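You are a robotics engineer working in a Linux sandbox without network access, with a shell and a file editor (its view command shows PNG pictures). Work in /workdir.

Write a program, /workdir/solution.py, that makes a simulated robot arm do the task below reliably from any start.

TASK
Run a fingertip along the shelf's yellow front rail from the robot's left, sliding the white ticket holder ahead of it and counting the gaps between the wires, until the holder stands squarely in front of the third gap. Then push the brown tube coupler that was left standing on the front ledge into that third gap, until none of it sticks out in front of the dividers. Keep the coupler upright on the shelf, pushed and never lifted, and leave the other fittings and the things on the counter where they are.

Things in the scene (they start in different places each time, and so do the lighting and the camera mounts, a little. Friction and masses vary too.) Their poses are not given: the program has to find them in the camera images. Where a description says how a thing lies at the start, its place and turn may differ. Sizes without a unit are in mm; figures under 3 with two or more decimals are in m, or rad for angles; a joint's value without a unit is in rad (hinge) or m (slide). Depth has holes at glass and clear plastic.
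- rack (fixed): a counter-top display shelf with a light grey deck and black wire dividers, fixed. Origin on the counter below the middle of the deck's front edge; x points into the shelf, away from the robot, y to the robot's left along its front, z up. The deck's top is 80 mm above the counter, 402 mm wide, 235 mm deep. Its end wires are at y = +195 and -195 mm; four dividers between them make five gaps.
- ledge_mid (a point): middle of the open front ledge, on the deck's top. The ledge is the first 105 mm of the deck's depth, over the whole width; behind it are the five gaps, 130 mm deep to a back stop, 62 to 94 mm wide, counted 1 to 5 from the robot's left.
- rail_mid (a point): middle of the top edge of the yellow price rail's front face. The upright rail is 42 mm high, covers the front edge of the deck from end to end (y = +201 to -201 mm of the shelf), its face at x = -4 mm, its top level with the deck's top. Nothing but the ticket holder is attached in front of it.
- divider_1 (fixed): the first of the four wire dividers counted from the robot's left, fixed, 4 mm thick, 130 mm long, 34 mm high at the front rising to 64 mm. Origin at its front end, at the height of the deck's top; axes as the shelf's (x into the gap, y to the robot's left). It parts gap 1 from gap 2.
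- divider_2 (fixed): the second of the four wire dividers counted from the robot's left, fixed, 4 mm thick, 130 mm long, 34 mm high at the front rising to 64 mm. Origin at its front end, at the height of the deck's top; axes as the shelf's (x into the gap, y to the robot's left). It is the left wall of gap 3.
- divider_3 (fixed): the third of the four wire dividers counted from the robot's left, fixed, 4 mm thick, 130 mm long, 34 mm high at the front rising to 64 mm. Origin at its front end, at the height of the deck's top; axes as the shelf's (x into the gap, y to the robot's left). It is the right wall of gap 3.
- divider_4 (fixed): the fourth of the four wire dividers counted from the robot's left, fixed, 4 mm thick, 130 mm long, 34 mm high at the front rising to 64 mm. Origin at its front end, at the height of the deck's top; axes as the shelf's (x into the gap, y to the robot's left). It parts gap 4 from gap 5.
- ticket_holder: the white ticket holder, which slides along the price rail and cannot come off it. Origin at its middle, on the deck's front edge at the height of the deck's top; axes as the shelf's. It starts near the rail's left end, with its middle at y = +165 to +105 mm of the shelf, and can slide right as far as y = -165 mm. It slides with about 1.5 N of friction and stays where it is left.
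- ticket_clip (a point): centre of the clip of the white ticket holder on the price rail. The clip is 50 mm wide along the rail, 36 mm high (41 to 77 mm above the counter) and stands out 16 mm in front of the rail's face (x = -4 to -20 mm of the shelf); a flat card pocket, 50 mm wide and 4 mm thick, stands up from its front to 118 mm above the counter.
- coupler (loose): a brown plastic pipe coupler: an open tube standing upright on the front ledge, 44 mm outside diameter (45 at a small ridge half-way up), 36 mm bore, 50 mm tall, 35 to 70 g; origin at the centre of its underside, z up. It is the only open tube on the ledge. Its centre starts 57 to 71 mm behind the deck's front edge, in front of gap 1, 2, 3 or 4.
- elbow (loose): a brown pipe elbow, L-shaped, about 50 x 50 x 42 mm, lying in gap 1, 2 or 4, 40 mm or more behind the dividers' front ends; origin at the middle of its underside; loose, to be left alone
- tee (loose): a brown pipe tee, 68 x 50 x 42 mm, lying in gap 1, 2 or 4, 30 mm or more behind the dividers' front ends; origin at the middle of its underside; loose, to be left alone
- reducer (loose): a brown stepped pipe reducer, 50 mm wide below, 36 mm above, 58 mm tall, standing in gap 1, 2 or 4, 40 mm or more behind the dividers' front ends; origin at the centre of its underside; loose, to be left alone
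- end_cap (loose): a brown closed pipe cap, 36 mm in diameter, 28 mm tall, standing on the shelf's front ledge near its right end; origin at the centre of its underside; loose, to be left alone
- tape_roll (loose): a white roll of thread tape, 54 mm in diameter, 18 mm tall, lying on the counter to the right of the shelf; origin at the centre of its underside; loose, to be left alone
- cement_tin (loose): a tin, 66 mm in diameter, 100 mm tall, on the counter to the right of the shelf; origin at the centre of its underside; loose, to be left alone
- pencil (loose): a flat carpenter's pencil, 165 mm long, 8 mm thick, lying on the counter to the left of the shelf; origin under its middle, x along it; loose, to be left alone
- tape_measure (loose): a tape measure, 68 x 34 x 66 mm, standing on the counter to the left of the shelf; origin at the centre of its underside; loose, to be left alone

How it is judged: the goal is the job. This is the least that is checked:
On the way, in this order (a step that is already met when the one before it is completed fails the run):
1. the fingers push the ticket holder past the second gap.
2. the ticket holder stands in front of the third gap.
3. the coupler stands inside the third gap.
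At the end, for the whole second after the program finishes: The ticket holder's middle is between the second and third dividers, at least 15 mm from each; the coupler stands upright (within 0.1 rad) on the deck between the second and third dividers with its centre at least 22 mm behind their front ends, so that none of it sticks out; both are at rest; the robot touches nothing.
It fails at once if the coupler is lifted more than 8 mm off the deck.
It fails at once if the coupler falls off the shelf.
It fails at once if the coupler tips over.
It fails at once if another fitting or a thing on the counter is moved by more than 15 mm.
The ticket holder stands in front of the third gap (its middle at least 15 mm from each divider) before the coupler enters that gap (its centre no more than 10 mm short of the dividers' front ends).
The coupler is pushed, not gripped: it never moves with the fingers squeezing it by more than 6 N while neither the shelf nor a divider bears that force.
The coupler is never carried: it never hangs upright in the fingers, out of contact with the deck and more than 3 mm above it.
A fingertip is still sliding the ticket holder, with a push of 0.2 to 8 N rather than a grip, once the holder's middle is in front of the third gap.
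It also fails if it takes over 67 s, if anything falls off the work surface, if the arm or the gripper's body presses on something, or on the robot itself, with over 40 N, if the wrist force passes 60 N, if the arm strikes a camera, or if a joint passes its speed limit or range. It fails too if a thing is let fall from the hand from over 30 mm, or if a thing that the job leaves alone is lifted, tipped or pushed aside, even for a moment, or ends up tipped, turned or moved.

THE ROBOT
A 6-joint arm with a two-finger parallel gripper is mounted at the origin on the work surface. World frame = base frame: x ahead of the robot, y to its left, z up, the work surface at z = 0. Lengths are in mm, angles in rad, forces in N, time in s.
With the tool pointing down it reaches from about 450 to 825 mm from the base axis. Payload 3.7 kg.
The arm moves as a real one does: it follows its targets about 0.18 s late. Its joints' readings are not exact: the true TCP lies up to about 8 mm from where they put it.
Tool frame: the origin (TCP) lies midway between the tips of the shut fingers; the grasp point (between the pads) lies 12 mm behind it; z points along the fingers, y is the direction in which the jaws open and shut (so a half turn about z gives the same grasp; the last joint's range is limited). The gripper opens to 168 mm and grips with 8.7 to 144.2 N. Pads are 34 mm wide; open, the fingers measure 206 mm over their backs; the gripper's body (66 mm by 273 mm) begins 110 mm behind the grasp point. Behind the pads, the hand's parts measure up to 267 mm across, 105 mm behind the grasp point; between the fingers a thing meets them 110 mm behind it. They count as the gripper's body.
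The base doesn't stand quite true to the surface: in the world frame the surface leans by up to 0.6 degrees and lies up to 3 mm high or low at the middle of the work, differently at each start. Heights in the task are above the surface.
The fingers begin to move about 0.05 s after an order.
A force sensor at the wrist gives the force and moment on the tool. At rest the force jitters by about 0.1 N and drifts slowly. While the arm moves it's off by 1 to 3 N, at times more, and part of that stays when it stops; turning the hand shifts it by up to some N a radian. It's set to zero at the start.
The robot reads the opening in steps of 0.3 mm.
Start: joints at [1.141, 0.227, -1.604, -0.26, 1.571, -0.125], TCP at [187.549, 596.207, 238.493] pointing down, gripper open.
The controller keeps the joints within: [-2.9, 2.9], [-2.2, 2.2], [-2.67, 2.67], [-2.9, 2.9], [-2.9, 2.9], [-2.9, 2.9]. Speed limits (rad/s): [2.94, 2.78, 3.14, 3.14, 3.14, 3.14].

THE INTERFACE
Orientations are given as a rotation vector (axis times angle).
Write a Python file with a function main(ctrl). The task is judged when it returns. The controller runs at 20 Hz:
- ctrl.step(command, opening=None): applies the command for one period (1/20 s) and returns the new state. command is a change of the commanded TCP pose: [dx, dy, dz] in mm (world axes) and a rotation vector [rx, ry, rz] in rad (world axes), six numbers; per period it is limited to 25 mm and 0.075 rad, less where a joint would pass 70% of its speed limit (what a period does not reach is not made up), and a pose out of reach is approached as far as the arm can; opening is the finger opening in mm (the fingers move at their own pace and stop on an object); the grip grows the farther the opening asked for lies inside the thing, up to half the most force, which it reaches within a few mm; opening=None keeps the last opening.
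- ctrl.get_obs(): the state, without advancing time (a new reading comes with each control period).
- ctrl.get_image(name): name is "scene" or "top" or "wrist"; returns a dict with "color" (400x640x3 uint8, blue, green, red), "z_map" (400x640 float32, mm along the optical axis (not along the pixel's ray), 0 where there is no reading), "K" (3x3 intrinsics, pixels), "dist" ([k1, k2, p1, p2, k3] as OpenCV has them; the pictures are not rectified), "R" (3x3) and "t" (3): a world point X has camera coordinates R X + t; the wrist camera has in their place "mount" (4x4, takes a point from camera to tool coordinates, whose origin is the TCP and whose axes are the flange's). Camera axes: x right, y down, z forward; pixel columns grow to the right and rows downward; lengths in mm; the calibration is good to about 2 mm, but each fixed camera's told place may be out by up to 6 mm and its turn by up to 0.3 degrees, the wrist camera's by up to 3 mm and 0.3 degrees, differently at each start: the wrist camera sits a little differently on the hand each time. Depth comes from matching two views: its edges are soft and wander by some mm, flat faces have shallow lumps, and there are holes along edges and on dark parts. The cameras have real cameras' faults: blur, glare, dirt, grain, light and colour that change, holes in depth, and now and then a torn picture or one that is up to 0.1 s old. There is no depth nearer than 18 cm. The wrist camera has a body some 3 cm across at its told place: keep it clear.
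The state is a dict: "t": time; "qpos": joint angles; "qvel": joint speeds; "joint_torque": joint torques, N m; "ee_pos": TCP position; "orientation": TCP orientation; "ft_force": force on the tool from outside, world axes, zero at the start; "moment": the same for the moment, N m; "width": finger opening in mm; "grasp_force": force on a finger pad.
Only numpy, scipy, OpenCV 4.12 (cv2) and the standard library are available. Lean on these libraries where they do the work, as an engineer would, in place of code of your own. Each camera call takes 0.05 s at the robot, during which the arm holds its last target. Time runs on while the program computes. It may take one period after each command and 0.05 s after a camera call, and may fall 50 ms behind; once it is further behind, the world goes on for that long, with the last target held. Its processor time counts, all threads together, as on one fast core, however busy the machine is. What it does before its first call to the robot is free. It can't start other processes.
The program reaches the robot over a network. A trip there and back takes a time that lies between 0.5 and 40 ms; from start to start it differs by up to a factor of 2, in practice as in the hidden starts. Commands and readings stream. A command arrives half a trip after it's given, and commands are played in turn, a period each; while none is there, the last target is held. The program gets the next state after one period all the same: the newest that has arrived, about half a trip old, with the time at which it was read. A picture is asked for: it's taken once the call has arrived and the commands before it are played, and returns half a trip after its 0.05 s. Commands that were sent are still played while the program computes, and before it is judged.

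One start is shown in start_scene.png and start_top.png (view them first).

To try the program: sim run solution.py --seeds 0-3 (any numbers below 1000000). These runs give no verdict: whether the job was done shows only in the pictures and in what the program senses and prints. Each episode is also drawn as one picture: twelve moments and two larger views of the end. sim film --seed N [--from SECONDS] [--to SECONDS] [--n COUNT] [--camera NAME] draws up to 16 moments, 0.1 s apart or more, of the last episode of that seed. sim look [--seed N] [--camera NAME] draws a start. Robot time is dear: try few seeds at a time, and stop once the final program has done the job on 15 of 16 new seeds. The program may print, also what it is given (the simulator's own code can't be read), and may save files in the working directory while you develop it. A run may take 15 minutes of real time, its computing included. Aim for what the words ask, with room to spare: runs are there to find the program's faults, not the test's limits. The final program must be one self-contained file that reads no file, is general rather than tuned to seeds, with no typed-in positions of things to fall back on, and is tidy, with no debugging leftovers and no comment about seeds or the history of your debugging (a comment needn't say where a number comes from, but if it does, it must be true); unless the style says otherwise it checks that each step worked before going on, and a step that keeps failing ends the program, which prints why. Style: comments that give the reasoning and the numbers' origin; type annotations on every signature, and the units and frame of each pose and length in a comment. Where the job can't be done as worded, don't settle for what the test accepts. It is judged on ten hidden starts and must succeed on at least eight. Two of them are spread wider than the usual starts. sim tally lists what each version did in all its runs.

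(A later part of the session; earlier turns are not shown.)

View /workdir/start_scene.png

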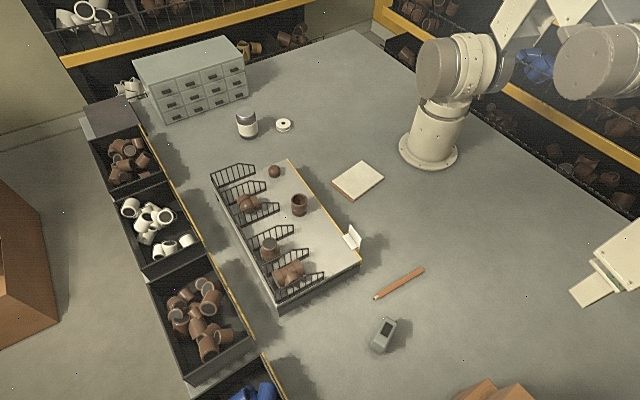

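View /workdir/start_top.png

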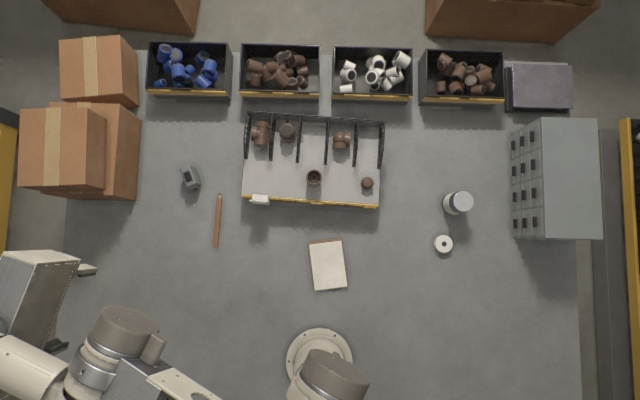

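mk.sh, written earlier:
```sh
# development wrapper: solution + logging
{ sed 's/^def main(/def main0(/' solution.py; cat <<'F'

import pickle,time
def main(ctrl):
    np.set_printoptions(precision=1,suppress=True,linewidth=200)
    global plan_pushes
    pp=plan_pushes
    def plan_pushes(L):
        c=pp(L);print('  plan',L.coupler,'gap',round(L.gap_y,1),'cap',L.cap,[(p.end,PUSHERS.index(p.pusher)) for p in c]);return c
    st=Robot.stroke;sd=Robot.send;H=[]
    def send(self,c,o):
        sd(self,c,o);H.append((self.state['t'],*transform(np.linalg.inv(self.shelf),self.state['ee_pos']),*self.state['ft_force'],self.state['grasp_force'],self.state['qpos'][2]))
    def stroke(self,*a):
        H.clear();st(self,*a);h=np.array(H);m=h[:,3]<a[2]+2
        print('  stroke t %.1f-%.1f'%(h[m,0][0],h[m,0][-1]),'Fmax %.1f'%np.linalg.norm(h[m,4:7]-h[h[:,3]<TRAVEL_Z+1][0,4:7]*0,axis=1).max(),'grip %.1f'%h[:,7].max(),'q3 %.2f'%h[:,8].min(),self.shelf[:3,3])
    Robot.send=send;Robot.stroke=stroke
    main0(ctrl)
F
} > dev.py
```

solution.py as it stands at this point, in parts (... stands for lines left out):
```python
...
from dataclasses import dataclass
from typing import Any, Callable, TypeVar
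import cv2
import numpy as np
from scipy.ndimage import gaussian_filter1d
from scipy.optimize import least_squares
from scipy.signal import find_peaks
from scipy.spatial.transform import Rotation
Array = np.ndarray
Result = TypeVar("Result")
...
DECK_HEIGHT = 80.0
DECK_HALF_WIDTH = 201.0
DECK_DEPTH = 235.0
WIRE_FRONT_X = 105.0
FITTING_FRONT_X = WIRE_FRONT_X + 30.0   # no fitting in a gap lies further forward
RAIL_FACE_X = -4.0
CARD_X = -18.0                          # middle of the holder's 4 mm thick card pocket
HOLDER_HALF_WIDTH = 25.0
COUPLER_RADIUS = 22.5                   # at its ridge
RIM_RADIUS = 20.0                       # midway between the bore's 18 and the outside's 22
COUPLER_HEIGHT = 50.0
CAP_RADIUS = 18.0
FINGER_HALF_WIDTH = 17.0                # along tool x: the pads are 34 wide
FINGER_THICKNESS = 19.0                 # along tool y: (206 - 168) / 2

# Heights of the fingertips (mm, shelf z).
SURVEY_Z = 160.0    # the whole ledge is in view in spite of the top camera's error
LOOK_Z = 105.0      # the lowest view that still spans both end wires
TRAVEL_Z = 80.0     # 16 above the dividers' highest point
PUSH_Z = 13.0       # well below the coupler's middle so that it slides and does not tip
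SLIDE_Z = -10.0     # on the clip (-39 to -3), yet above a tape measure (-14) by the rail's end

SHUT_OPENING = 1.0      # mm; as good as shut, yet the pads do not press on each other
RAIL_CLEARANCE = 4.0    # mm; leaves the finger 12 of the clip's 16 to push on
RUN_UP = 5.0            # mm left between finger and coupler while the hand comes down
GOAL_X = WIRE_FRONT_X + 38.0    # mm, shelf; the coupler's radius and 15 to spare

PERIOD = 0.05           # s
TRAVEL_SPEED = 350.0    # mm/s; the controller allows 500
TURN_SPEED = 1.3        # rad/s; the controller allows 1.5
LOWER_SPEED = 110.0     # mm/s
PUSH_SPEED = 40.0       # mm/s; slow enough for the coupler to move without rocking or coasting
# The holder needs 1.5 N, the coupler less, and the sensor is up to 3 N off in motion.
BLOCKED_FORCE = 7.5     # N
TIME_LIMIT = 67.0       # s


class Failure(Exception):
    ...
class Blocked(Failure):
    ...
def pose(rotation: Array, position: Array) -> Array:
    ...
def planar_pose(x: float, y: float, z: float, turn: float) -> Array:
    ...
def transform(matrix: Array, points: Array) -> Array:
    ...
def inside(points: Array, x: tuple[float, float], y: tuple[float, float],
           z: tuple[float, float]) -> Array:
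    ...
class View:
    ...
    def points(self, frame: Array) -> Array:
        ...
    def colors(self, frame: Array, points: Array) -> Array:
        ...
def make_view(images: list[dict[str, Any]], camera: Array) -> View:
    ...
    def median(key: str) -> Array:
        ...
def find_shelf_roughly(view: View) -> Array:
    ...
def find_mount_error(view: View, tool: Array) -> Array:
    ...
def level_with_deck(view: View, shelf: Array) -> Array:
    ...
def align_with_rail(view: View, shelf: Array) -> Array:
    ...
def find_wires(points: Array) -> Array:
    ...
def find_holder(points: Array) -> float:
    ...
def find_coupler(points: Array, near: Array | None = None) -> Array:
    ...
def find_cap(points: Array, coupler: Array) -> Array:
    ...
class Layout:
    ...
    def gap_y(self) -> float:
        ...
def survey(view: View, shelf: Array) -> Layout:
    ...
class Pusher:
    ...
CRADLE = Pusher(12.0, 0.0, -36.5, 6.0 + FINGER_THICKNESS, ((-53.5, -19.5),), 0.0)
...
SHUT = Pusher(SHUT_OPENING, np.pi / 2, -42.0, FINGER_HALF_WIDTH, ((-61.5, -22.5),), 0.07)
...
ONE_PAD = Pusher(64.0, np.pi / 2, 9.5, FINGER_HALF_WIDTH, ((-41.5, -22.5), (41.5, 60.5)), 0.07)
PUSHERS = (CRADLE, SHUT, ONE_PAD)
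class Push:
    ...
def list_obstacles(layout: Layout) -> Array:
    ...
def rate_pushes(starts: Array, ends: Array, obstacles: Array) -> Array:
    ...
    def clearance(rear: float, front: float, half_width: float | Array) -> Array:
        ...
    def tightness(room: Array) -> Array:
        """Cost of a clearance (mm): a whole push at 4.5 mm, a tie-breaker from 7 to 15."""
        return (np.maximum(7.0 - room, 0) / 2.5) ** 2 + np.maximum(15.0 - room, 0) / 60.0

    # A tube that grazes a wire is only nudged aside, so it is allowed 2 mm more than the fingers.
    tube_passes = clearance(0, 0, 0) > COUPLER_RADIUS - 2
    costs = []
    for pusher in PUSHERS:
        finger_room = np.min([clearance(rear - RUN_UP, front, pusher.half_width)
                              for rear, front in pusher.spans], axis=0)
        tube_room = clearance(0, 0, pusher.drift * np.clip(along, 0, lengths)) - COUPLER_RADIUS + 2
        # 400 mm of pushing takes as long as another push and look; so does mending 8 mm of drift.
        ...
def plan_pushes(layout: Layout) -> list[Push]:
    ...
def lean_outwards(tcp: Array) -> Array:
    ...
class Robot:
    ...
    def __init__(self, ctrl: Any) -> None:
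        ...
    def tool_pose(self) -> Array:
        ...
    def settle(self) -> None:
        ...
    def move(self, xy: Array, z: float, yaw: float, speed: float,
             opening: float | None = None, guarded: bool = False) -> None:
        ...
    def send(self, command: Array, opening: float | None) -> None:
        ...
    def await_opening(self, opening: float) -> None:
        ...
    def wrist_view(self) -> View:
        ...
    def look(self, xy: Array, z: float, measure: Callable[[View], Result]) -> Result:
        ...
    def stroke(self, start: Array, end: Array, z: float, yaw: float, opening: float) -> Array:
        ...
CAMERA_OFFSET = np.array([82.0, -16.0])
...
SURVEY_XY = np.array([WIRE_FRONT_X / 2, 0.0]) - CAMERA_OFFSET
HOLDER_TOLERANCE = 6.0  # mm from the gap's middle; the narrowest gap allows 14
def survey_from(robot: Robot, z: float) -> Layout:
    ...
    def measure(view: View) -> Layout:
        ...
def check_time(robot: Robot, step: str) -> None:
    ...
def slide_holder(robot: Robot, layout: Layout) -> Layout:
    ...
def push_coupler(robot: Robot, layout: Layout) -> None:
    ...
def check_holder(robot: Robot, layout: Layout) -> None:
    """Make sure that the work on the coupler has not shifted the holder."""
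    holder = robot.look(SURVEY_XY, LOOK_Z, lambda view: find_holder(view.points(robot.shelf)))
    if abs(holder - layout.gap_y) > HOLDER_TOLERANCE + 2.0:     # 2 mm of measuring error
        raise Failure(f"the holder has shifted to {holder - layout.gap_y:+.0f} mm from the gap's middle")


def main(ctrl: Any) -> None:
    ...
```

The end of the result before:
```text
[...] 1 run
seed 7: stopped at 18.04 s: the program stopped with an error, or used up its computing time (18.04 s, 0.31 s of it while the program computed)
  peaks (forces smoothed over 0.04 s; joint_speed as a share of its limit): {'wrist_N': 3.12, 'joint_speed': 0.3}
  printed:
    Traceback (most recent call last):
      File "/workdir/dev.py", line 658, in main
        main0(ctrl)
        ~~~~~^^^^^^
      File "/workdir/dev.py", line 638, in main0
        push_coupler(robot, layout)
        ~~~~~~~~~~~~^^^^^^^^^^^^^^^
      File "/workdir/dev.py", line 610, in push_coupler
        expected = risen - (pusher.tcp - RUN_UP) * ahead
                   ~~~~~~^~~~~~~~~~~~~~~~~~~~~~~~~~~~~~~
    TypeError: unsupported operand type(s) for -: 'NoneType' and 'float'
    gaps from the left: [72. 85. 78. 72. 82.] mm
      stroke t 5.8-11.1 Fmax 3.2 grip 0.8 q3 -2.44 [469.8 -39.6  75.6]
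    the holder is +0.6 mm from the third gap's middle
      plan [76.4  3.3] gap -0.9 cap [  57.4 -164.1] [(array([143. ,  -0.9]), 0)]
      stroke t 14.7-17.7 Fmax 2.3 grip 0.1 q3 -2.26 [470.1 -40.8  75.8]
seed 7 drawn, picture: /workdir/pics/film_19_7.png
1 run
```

```bash
cd /workdir; sed -i 's/H.clear();st(self,\*a);/H.clear();out=st(self,*a);/; s/self.shelf\[:3,3\])$/self.shelf[:3,3]);return out/' mk.sh
python3 - <<'E'
s=open('solution.py').read()
a=s.index("    if abs(holder - layout.gap_y) > HOLDER_TOLERANCE + 2.0");b=s.index("\n\ndef main(")
s=s[:a]+'''    error = holder - layout.gap_y
    if abs(error) > HOLDER_TOLERANCE + 2.0:     # 2 mm of measuring error
        raise Failure(f"the holder has shifted to {error:+.0f} mm from the gap's middle")
'''+s[b:]
open('solution.py','w').write(s)
E
sh mk.sh; sim run dev.py --seeds 44; sim film --seed 44 --from 8 --to 26 --n 16 --camera wrist
```

```text
seed 44: ran (28.42 s, 0.31 s of it while the program computed)
  peaks (forces smoothed over 0.04 s; joint_speed as a share of its limit): {'wrist_N': 3.09, 'joint_speed': 0.39}
  printed:
    gaps from the left: [73. 82. 74. 79. 85.] mm
      stroke t 5.6-10.9 Fmax 2.8 grip 0.8 q3 -2.57 [440.8  13.6  72.5]
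    the holder is +0.3 mm from the third gap's middle
      plan [ 75.8 -56.3] gap 3.7 cap [  53.7 -156.5] [(array([56. ,  3.7]), 2), (array([143. ,   3.7]), 0)]
      stroke t 14.7-17.7 Fmax 1.6 grip 0.1 q3 -2.35 [441.9  13.8  73. ]
    the coupler's centre is -47.3 mm into the third gap, -0.4 mm aside
      plan [57.7  3.2] gap 3.7 cap [  53.7 -156.5] [(array([143. ,   3.7]), 0)]
      stroke t 21.3-24.7 Fmax 1.2 grip 0.2 q3 -2.39 [441.9  13.8  73. ]
    the coupler's centre is +39.2 mm into the third gap, +0.8 mm aside
    done: the holder is at the third gap and the coupler stands inside it
seed 44 drawn, picture: /workdir/pics/film_20_44.png
1 run
picture: /workdir/pics/part_1_44.png
```

View /workdir/pics/part_1_44.png

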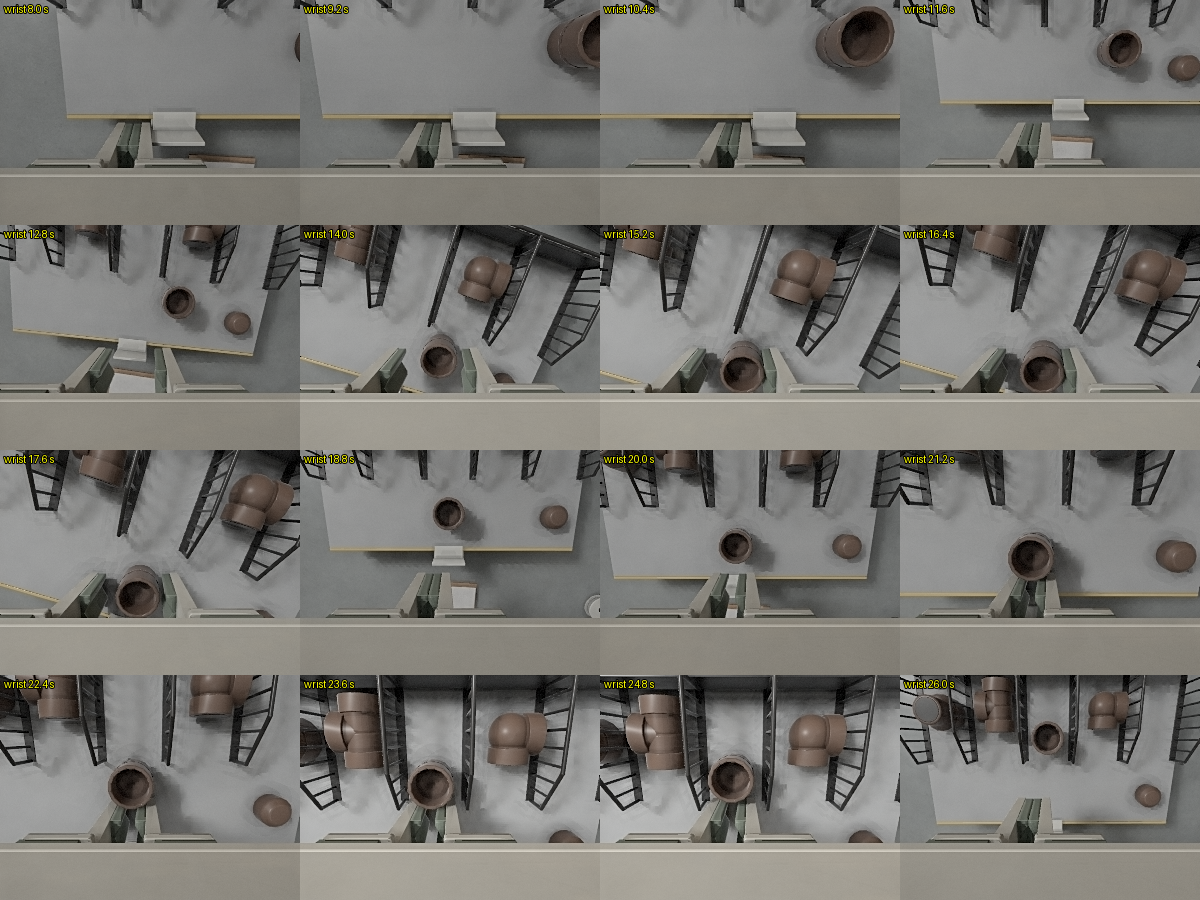

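```bash
cd /workdir; sim run solution.py --seeds 1000-1003; sim run solution.py --seeds 1004-1007
```

```text
seed 1000: ran (28.15 s, 0.44 s of it while the program computed)
  peaks (forces smoothed over 0.04 s; joint_speed as a share of its limit): {'wrist_N': 3.24, 'joint_speed': 0.46}
  printed:
    gaps from the left: [83. 68. 76. 83. 79.] mm
    the holder is -0.2 mm from the third gap's middle
    the coupler's centre is -32.8 mm into the third gap, +0.9 mm aside
    the coupler's centre is +38.1 mm into the third gap, +0.2 mm aside
    done: the holder is at the third gap and the coupler stands inside it
seed 1001: ran (30.35 s, 0.53 s of it while the program computed)
  peaks (forces smoothed over 0.04 s; joint_speed as a share of its limit): {'wrist_N': 3.17, 'joint_speed': 0.46}
  printed:
    gaps from the left: [83. 79. 77. 67. 85.] mm
    the holder is -0.5 mm from the third gap's middle
    the coupler's centre is -28.7 mm into the third gap, +0.7 mm aside
    the coupler's centre is +38.1 mm into the third gap, +0.9 mm aside
    done: the holder is at the third gap and the coupler stands inside it
seed 1002: ran (28.44 s, 0.33 s of it while the program computed)
  peaks (forces smoothed over 0.04 s; joint_speed as a share of its limit): {'wrist_N': 3.09, 'joint_speed': 0.43}
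  printed:
    gaps from the left: [78. 81. 69. 81. 82.] mm
    the holder is +0.6 mm from the third gap's middle
    the coupler's centre is -49.3 mm into the third gap, +1.3 mm aside
    the coupler's centre is +37.4 mm into the third gap, +0.8 mm aside
    done: the holder is at the third gap and the coupler stands inside it
seed 1003: ran (29.46 s, 0.67 s of it while the program computed)
  peaks (forces smoothed over 0.04 s; joint_speed as a share of its limit): {'wrist_N': 3.11, 'joint_speed': 0.43}
  printed:
    gaps from the left: [75. 78. 75. 83. 78.] mm
    the holder is +1.8 mm from the third gap's middle
    the coupler's centre is -36.0 mm into the third gap, +2.1 mm aside
    the coupler's centre is +38.2 mm into the third gap, +1.7 mm aside
    done: the holder is at the third gap and the coupler stands inside it
seed 1000 drawn, picture: /workdir/pics/film_24_1000.png
seed 1001 drawn, picture: /workdir/pics/film_24_1001.png
seed 1002 drawn, picture: /workdir/pics/film_24_1002.png
seed 1003 drawn, picture: /workdir/pics/film_24_1003.png
4 run
seed 1004: ran (27.02 s, 0.42 s of it while the program computed)
  peaks (forces smoothed over 0.04 s; joint_speed as a share of its limit): {'wrist_N': 3.36, 'joint_speed': 0.44}
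  printed:
    gaps from the left: [74. 79. 84. 74. 83.] mm
    the holder is -0.1 mm from the third gap's middle
    the coupler's centre is -29.2 mm into the third gap, +0.8 mm aside
    the coupler's centre is +37.5 mm into the third gap, +0.5 mm aside
    done: the holder is at the third gap and the coupler stands inside it
seed 1005: ran (29.2 s, 0.58 s of it while the program computed)
  peaks (forces smoothed over 0.04 s; joint_speed as a share of its limit): {'wrist_N': 3.12, 'joint_speed': 0.46}
  printed:
    gaps from the left: [70. 89. 76. 83. 72.] mm
    the holder is +0.9 mm from the third gap's middle
    the coupler's centre is -28.1 mm into the third gap, +1.3 mm aside
    the coupler's centre is +38.9 mm into the third gap, +0.8 mm aside
    done: the holder is at the third gap and the coupler stands inside it
seed 1006: ran (31.46 s, 0.42 s of it while the program computed)
  peaks (forces smoothed over 0.04 s; joint_speed as a share of its limit): {'wrist_N': 3.15, 'joint_speed': 0.47}
  printed:
    gaps from the left: [81. 75. 79. 71. 84.] mm
    the holder is +0.3 mm from the third gap's middle
    the coupler's centre is -41.5 mm into the third gap, +1.3 mm aside
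    the coupler's centre is +37.8 mm into the third gap, +1.5 mm aside
    done: the holder is at the third gap and the coupler stands inside it
seed 1007: ran (29.32 s, 0.41 s of it while the program computed)
  peaks (forces smoothed over 0.04 s; joint_speed as a share of its limit): {'wrist_N': 3.1, 'joint_speed': 0.45}
  printed:
    gaps from the left: [72. 92. 70. 83. 73.] mm
    the holder is +0.0 mm from the third gap's middle
    the coupler's centre is -36.6 mm into the third gap, +0.1 mm aside
    the coupler's centre is +38.0 mm into the third gap, +0.9 mm aside
    done: the holder is at the third gap and the coupler stands inside it
seed 1004 drawn, picture: /workdir/pics/film_28_1004.png
seed 1005 drawn, picture: /workdir/pics/film_28_1005.png
seed 1006 drawn, picture: /workdir/pics/film_28_1006.png
seed 1007 drawn, picture: /workdir/pics/film_28_1007.png
4 run
```

```bash
cd /workdir; sim run solution.py --seeds 1008-1011 | grep -v drawn; sim run solution.py --seeds 1012-1015 | grep -v drawn
python3 - <<'E'
import cv2,glob,numpy as np
ims=[cv2.imread(glob.glob(f'pics/film_*_{s}.png')[0]) for s in range(1000,1016)]
t=[cv2.resize(m[675:1000,:600],None,fx=.7,fy=.7,interpolation=cv2.INTER_AREA) for m in ims]
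cv2.imwrite('pics/a.png',np.vstack([np.hstack(t[i:i+4]) for i in range(0,16,4)]))
t=[np.hstack([m[30:200,50:260],m[480:650,950:1160]]) for m in ims]
cv2.imwrite('pics/b.png',np.vstack([np.hstack(t[i:i+4]) for i in range(0,16,4)]))
E
sim tally
```

View /workdir/pics/a.png

View /workdir/pics/b.png

```text
seed 1008: ran (27.47 s, 0.52 s of it while the program computed)
  peaks (forces smoothed over 0.04 s; joint_speed as a share of its limit): {'wrist_N': 3.14, 'joint_speed': 0.45}
  printed:
    gaps from the left: [73. 86. 71. 86. 75.] mm
    the holder is +0.1 mm from the third gap's middle
    the coupler's centre is -52.6 mm into the third gap, +1.8 mm aside
    the coupler's centre is +37.9 mm into the third gap, +1.0 mm aside
    done: the holder is at the third gap and the coupler stands inside it
seed 1009: ran (30.68 s, 0.53 s of it while the program computed)
  peaks (forces smoothed over 0.04 s; joint_speed as a share of its limit): {'wrist_N': 3.05, 'joint_speed': 0.39}
  printed:
    gaps from the left: [76. 86. 76. 75. 77.] mm
    the holder is +1.2 mm from the third gap's middle
    the coupler's centre is -38.0 mm into the third gap, +1.2 mm aside
    the coupler's centre is +37.5 mm into the third gap, +1.3 mm aside
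    done: the holder is at the third gap and the coupler stands inside it
seed 1010: ran (29.19 s, 0.35 s of it while the program computed)
  peaks (forces smoothed over 0.04 s; joint_speed as a share of its limit): {'wrist_N': 3.14, 'joint_speed': 0.47}
  printed:
    gaps from the left: [75. 79. 73. 92. 71.] mm
    the holder is +0.8 mm from the third gap's middle
    the coupler's centre is -52.0 mm into the third gap, +1.3 mm aside
    the coupler's centre is +38.0 mm into the third gap, +1.4 mm aside
    done: the holder is at the third gap and the coupler stands inside it
seed 1011: ran (29.18 s, 0.33 s of it while the program computed)
  peaks (forces smoothed over 0.04 s; joint_speed as a share of its limit): {'wrist_N': 3.11, 'joint_speed': 0.48}
  printed:
    gaps from the left: [80. 76. 76. 86. 72.] mm
    the holder is -0.2 mm from the third gap's middle
    the coupler's centre is -32.9 mm into the third gap, +0.4 mm aside
    the coupler's centre is +38.1 mm into the third gap, +1.0 mm aside
    done: the holder is at the third gap and the coupler stands inside it
4 run
seed 1012: ran (29.47 s, 0.56 s of it while the program computed)
  peaks (forces smoothed over 0.04 s; joint_speed as a share of its limit): {'wrist_N': 3.1, 'joint_speed': 0.48}
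  printed:
    gaps from the left: [75. 78. 79. 82. 75.] mm
    the holder is +0.5 mm from the third gap's middle
    the coupler's centre is -37.3 mm into the third gap, +1.5 mm aside
    the coupler's centre is +38.0 mm into the third gap, +2.2 mm aside
    done: the holder is at the third gap and the coupler stands inside it
seed 1013: ran (26.87 s, 0.35 s of it while the program computed)
  peaks (forces smoothed over 0.04 s; joint_speed as a share of its limit): {'wrist_N': 3.16, 'joint_speed': 0.44}
  printed:
    gaps from the left: [82. 73. 74. 80. 79.] mm
    the holder is +0.0 mm from the third gap's middle
    the coupler's centre is -28.8 mm into the third gap, +0.6 mm aside
    the coupler's centre is +37.6 mm into the third gap, +0.3 mm aside
    done: the holder is at the third gap and the coupler stands inside it
seed 1014: ran (27.31 s, 0.59 s of it while the program computed)
  peaks (forces smoothed over 0.04 s; joint_speed as a share of its limit): {'wrist_N': 3.1, 'joint_speed': 0.46}
  printed:
    gaps from the left: [83. 73. 79. 71. 85.] mm
    the holder is +0.8 mm from the third gap's middle
    the coupler's centre is -28.9 mm into the third gap, +2.0 mm aside
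    the coupler's centre is +38.9 mm into the third gap, +1.3 mm aside
    done: the holder is at the third gap and the coupler stands inside it
seed 1015: ran (27.63 s, 0.62 s of it while the program computed)
  peaks (forces smoothed over 0.04 s; joint_speed as a share of its limit): {'wrist_N': 3.07, 'joint_speed': 0.42}
  printed:
    gaps from the left: [84. 76. 71. 87. 72.] mm
    the holder is -0.2 mm from the third gap's middle
    the coupler's centre is -29.0 mm into the third gap, +0.9 mm aside
    the coupler's centre is +37.9 mm into the third gap, +0.1 mm aside
    done: the holder is at the third gap and the coupler stands inside it
4 run
version 1, probe.py: 1 runs, on seeds 0; peak wrist force 0 N, highest fall 0 mm, largest shift of a thing to be left alone 0 mm
version 2, probe.py: 1 runs, on seeds 22; peak wrist force 2 N, highest fall 0 mm, largest shift of a thing to be left alone 0 mm
version 3, probe2.py: 5 runs, on seeds 9,13,21,25,57; peak wrist force 3 N, highest fall 0 mm, largest shift of a thing to be left alone 0 mm
version 4, probe3.py: 3 runs, on seeds 9,13,57; peak wrist force 46 N, highest fall 0 mm, largest shift of a thing to be left alone 0 mm
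version 5, dev.py: 2 runs, on seeds 13,20; peak wrist force 3 N, highest fall 0 mm, largest shift of a thing to be left alone 0 mm
version 6, dev.py: 4 runs, on seeds 12,52,55,57; peak wrist force 3 N, highest fall 0 mm, largest shift of a thing to be left alone 0 mm
version 7, dev.py: 3 runs, on seeds 7,30,44; peak wrist force 3 N, highest fall 0 mm, largest shift of a thing to be left alone 0 mm
version 8, dev.py: 1 runs, on seeds 44; peak wrist force 3 N, highest fall 0 mm, largest shift of a thing to be left alone 0 mm
version 9, solution.py as it stands: 16 runs, on seeds 1000-1015; peak wrist force 3 N, highest fall 0 mm, largest shift of a thing to be left alone 0 mm
```

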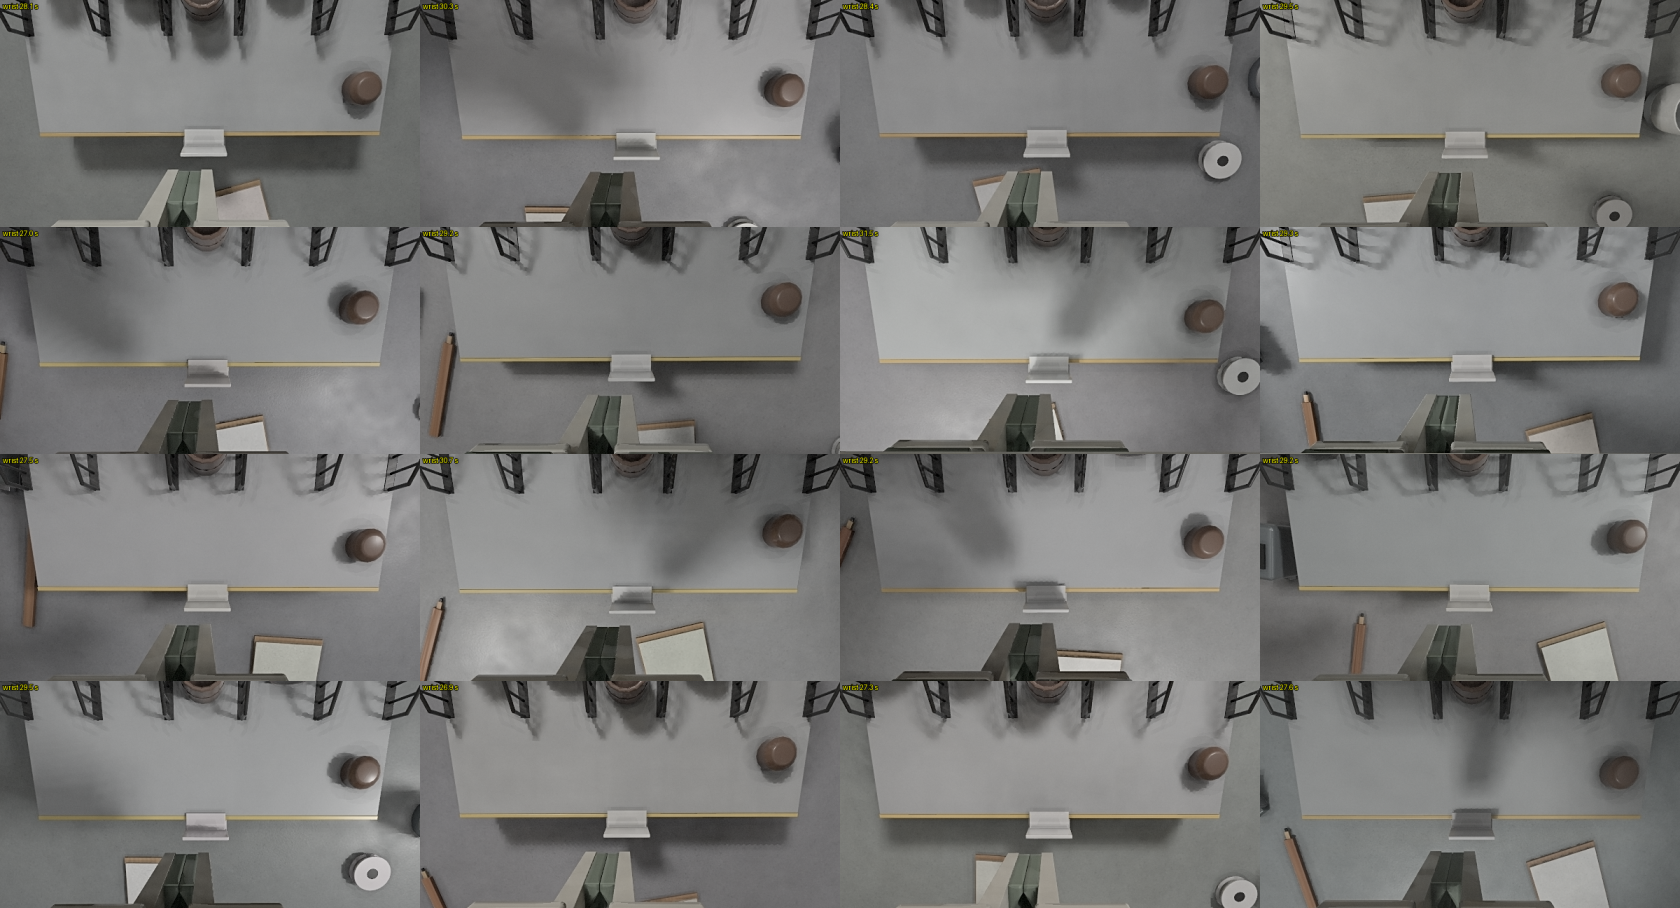

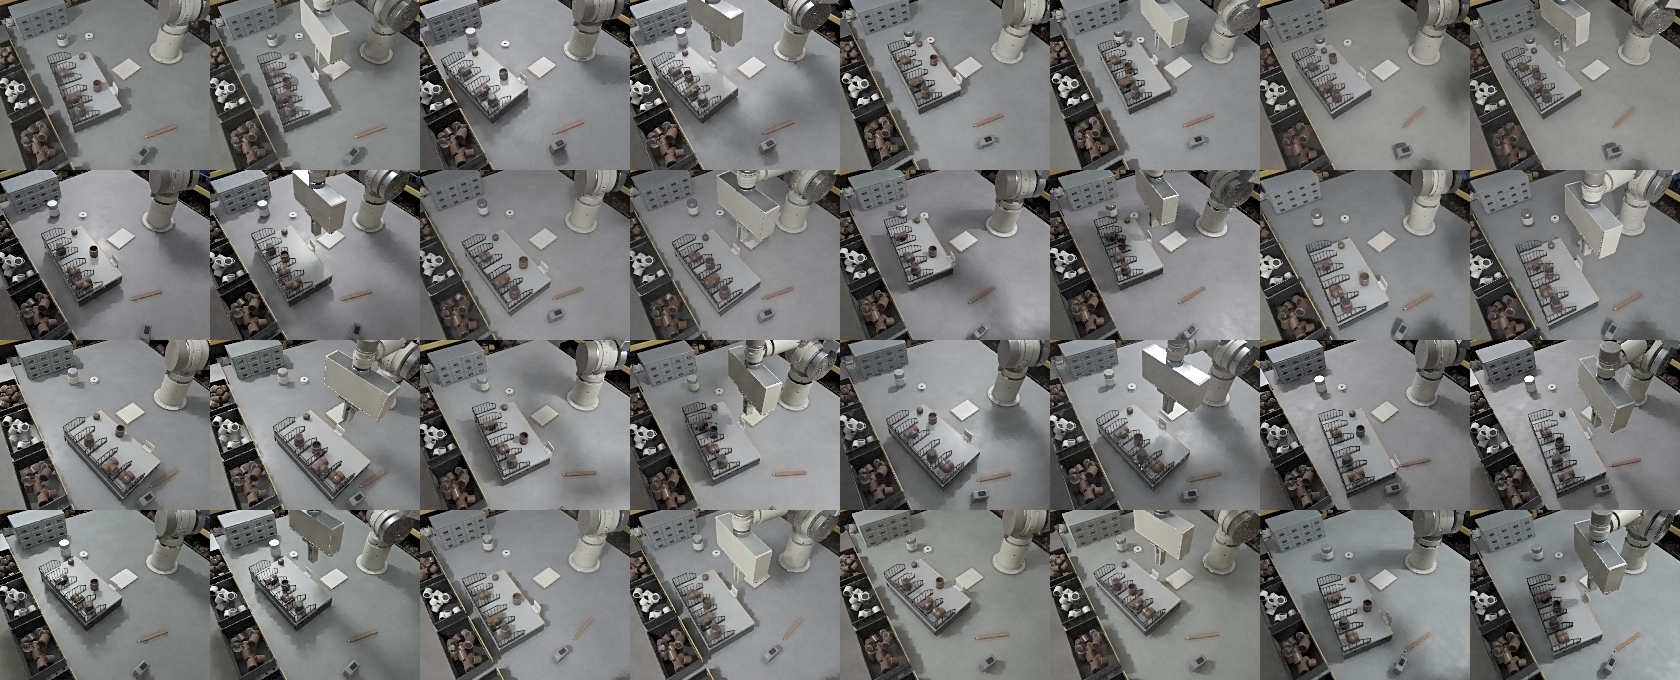

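```bash
cd /workdir; python3 - <<'E'
import ast
s0=s=open('solution.py').read()
for a,b in [("# the lowest view that still spans both end wires","# a closer view that still spans both end wires"),
("# mm/s; slow enough for the coupler to move without rocking or coasting","# mm/s; slow, as there is time and the coupler must not be knocked"),
("# 400 mm of pushing takes as long as another push and look; so does mending 8 mm of drift.","# Weights: 400 mm of pushing, or 8 mm of drift to mend, count as much as one more push.")]:
    assert s.count(a)==1;s=s.replace(a,b)
assert ast.dump(ast.parse(s))==ast.dump(ast.parse(s0));open('solution.py','w').write(s);print('same code')
E
grep -niE 'seed|pickle|open\(' solution.py; rm -rf probe*.py dev.py mk.sh v.py off.py pl.py dist.py data __pycache__; ls
```

```text
same code
pics
solution.py
start_scene.png
start_top.png
```

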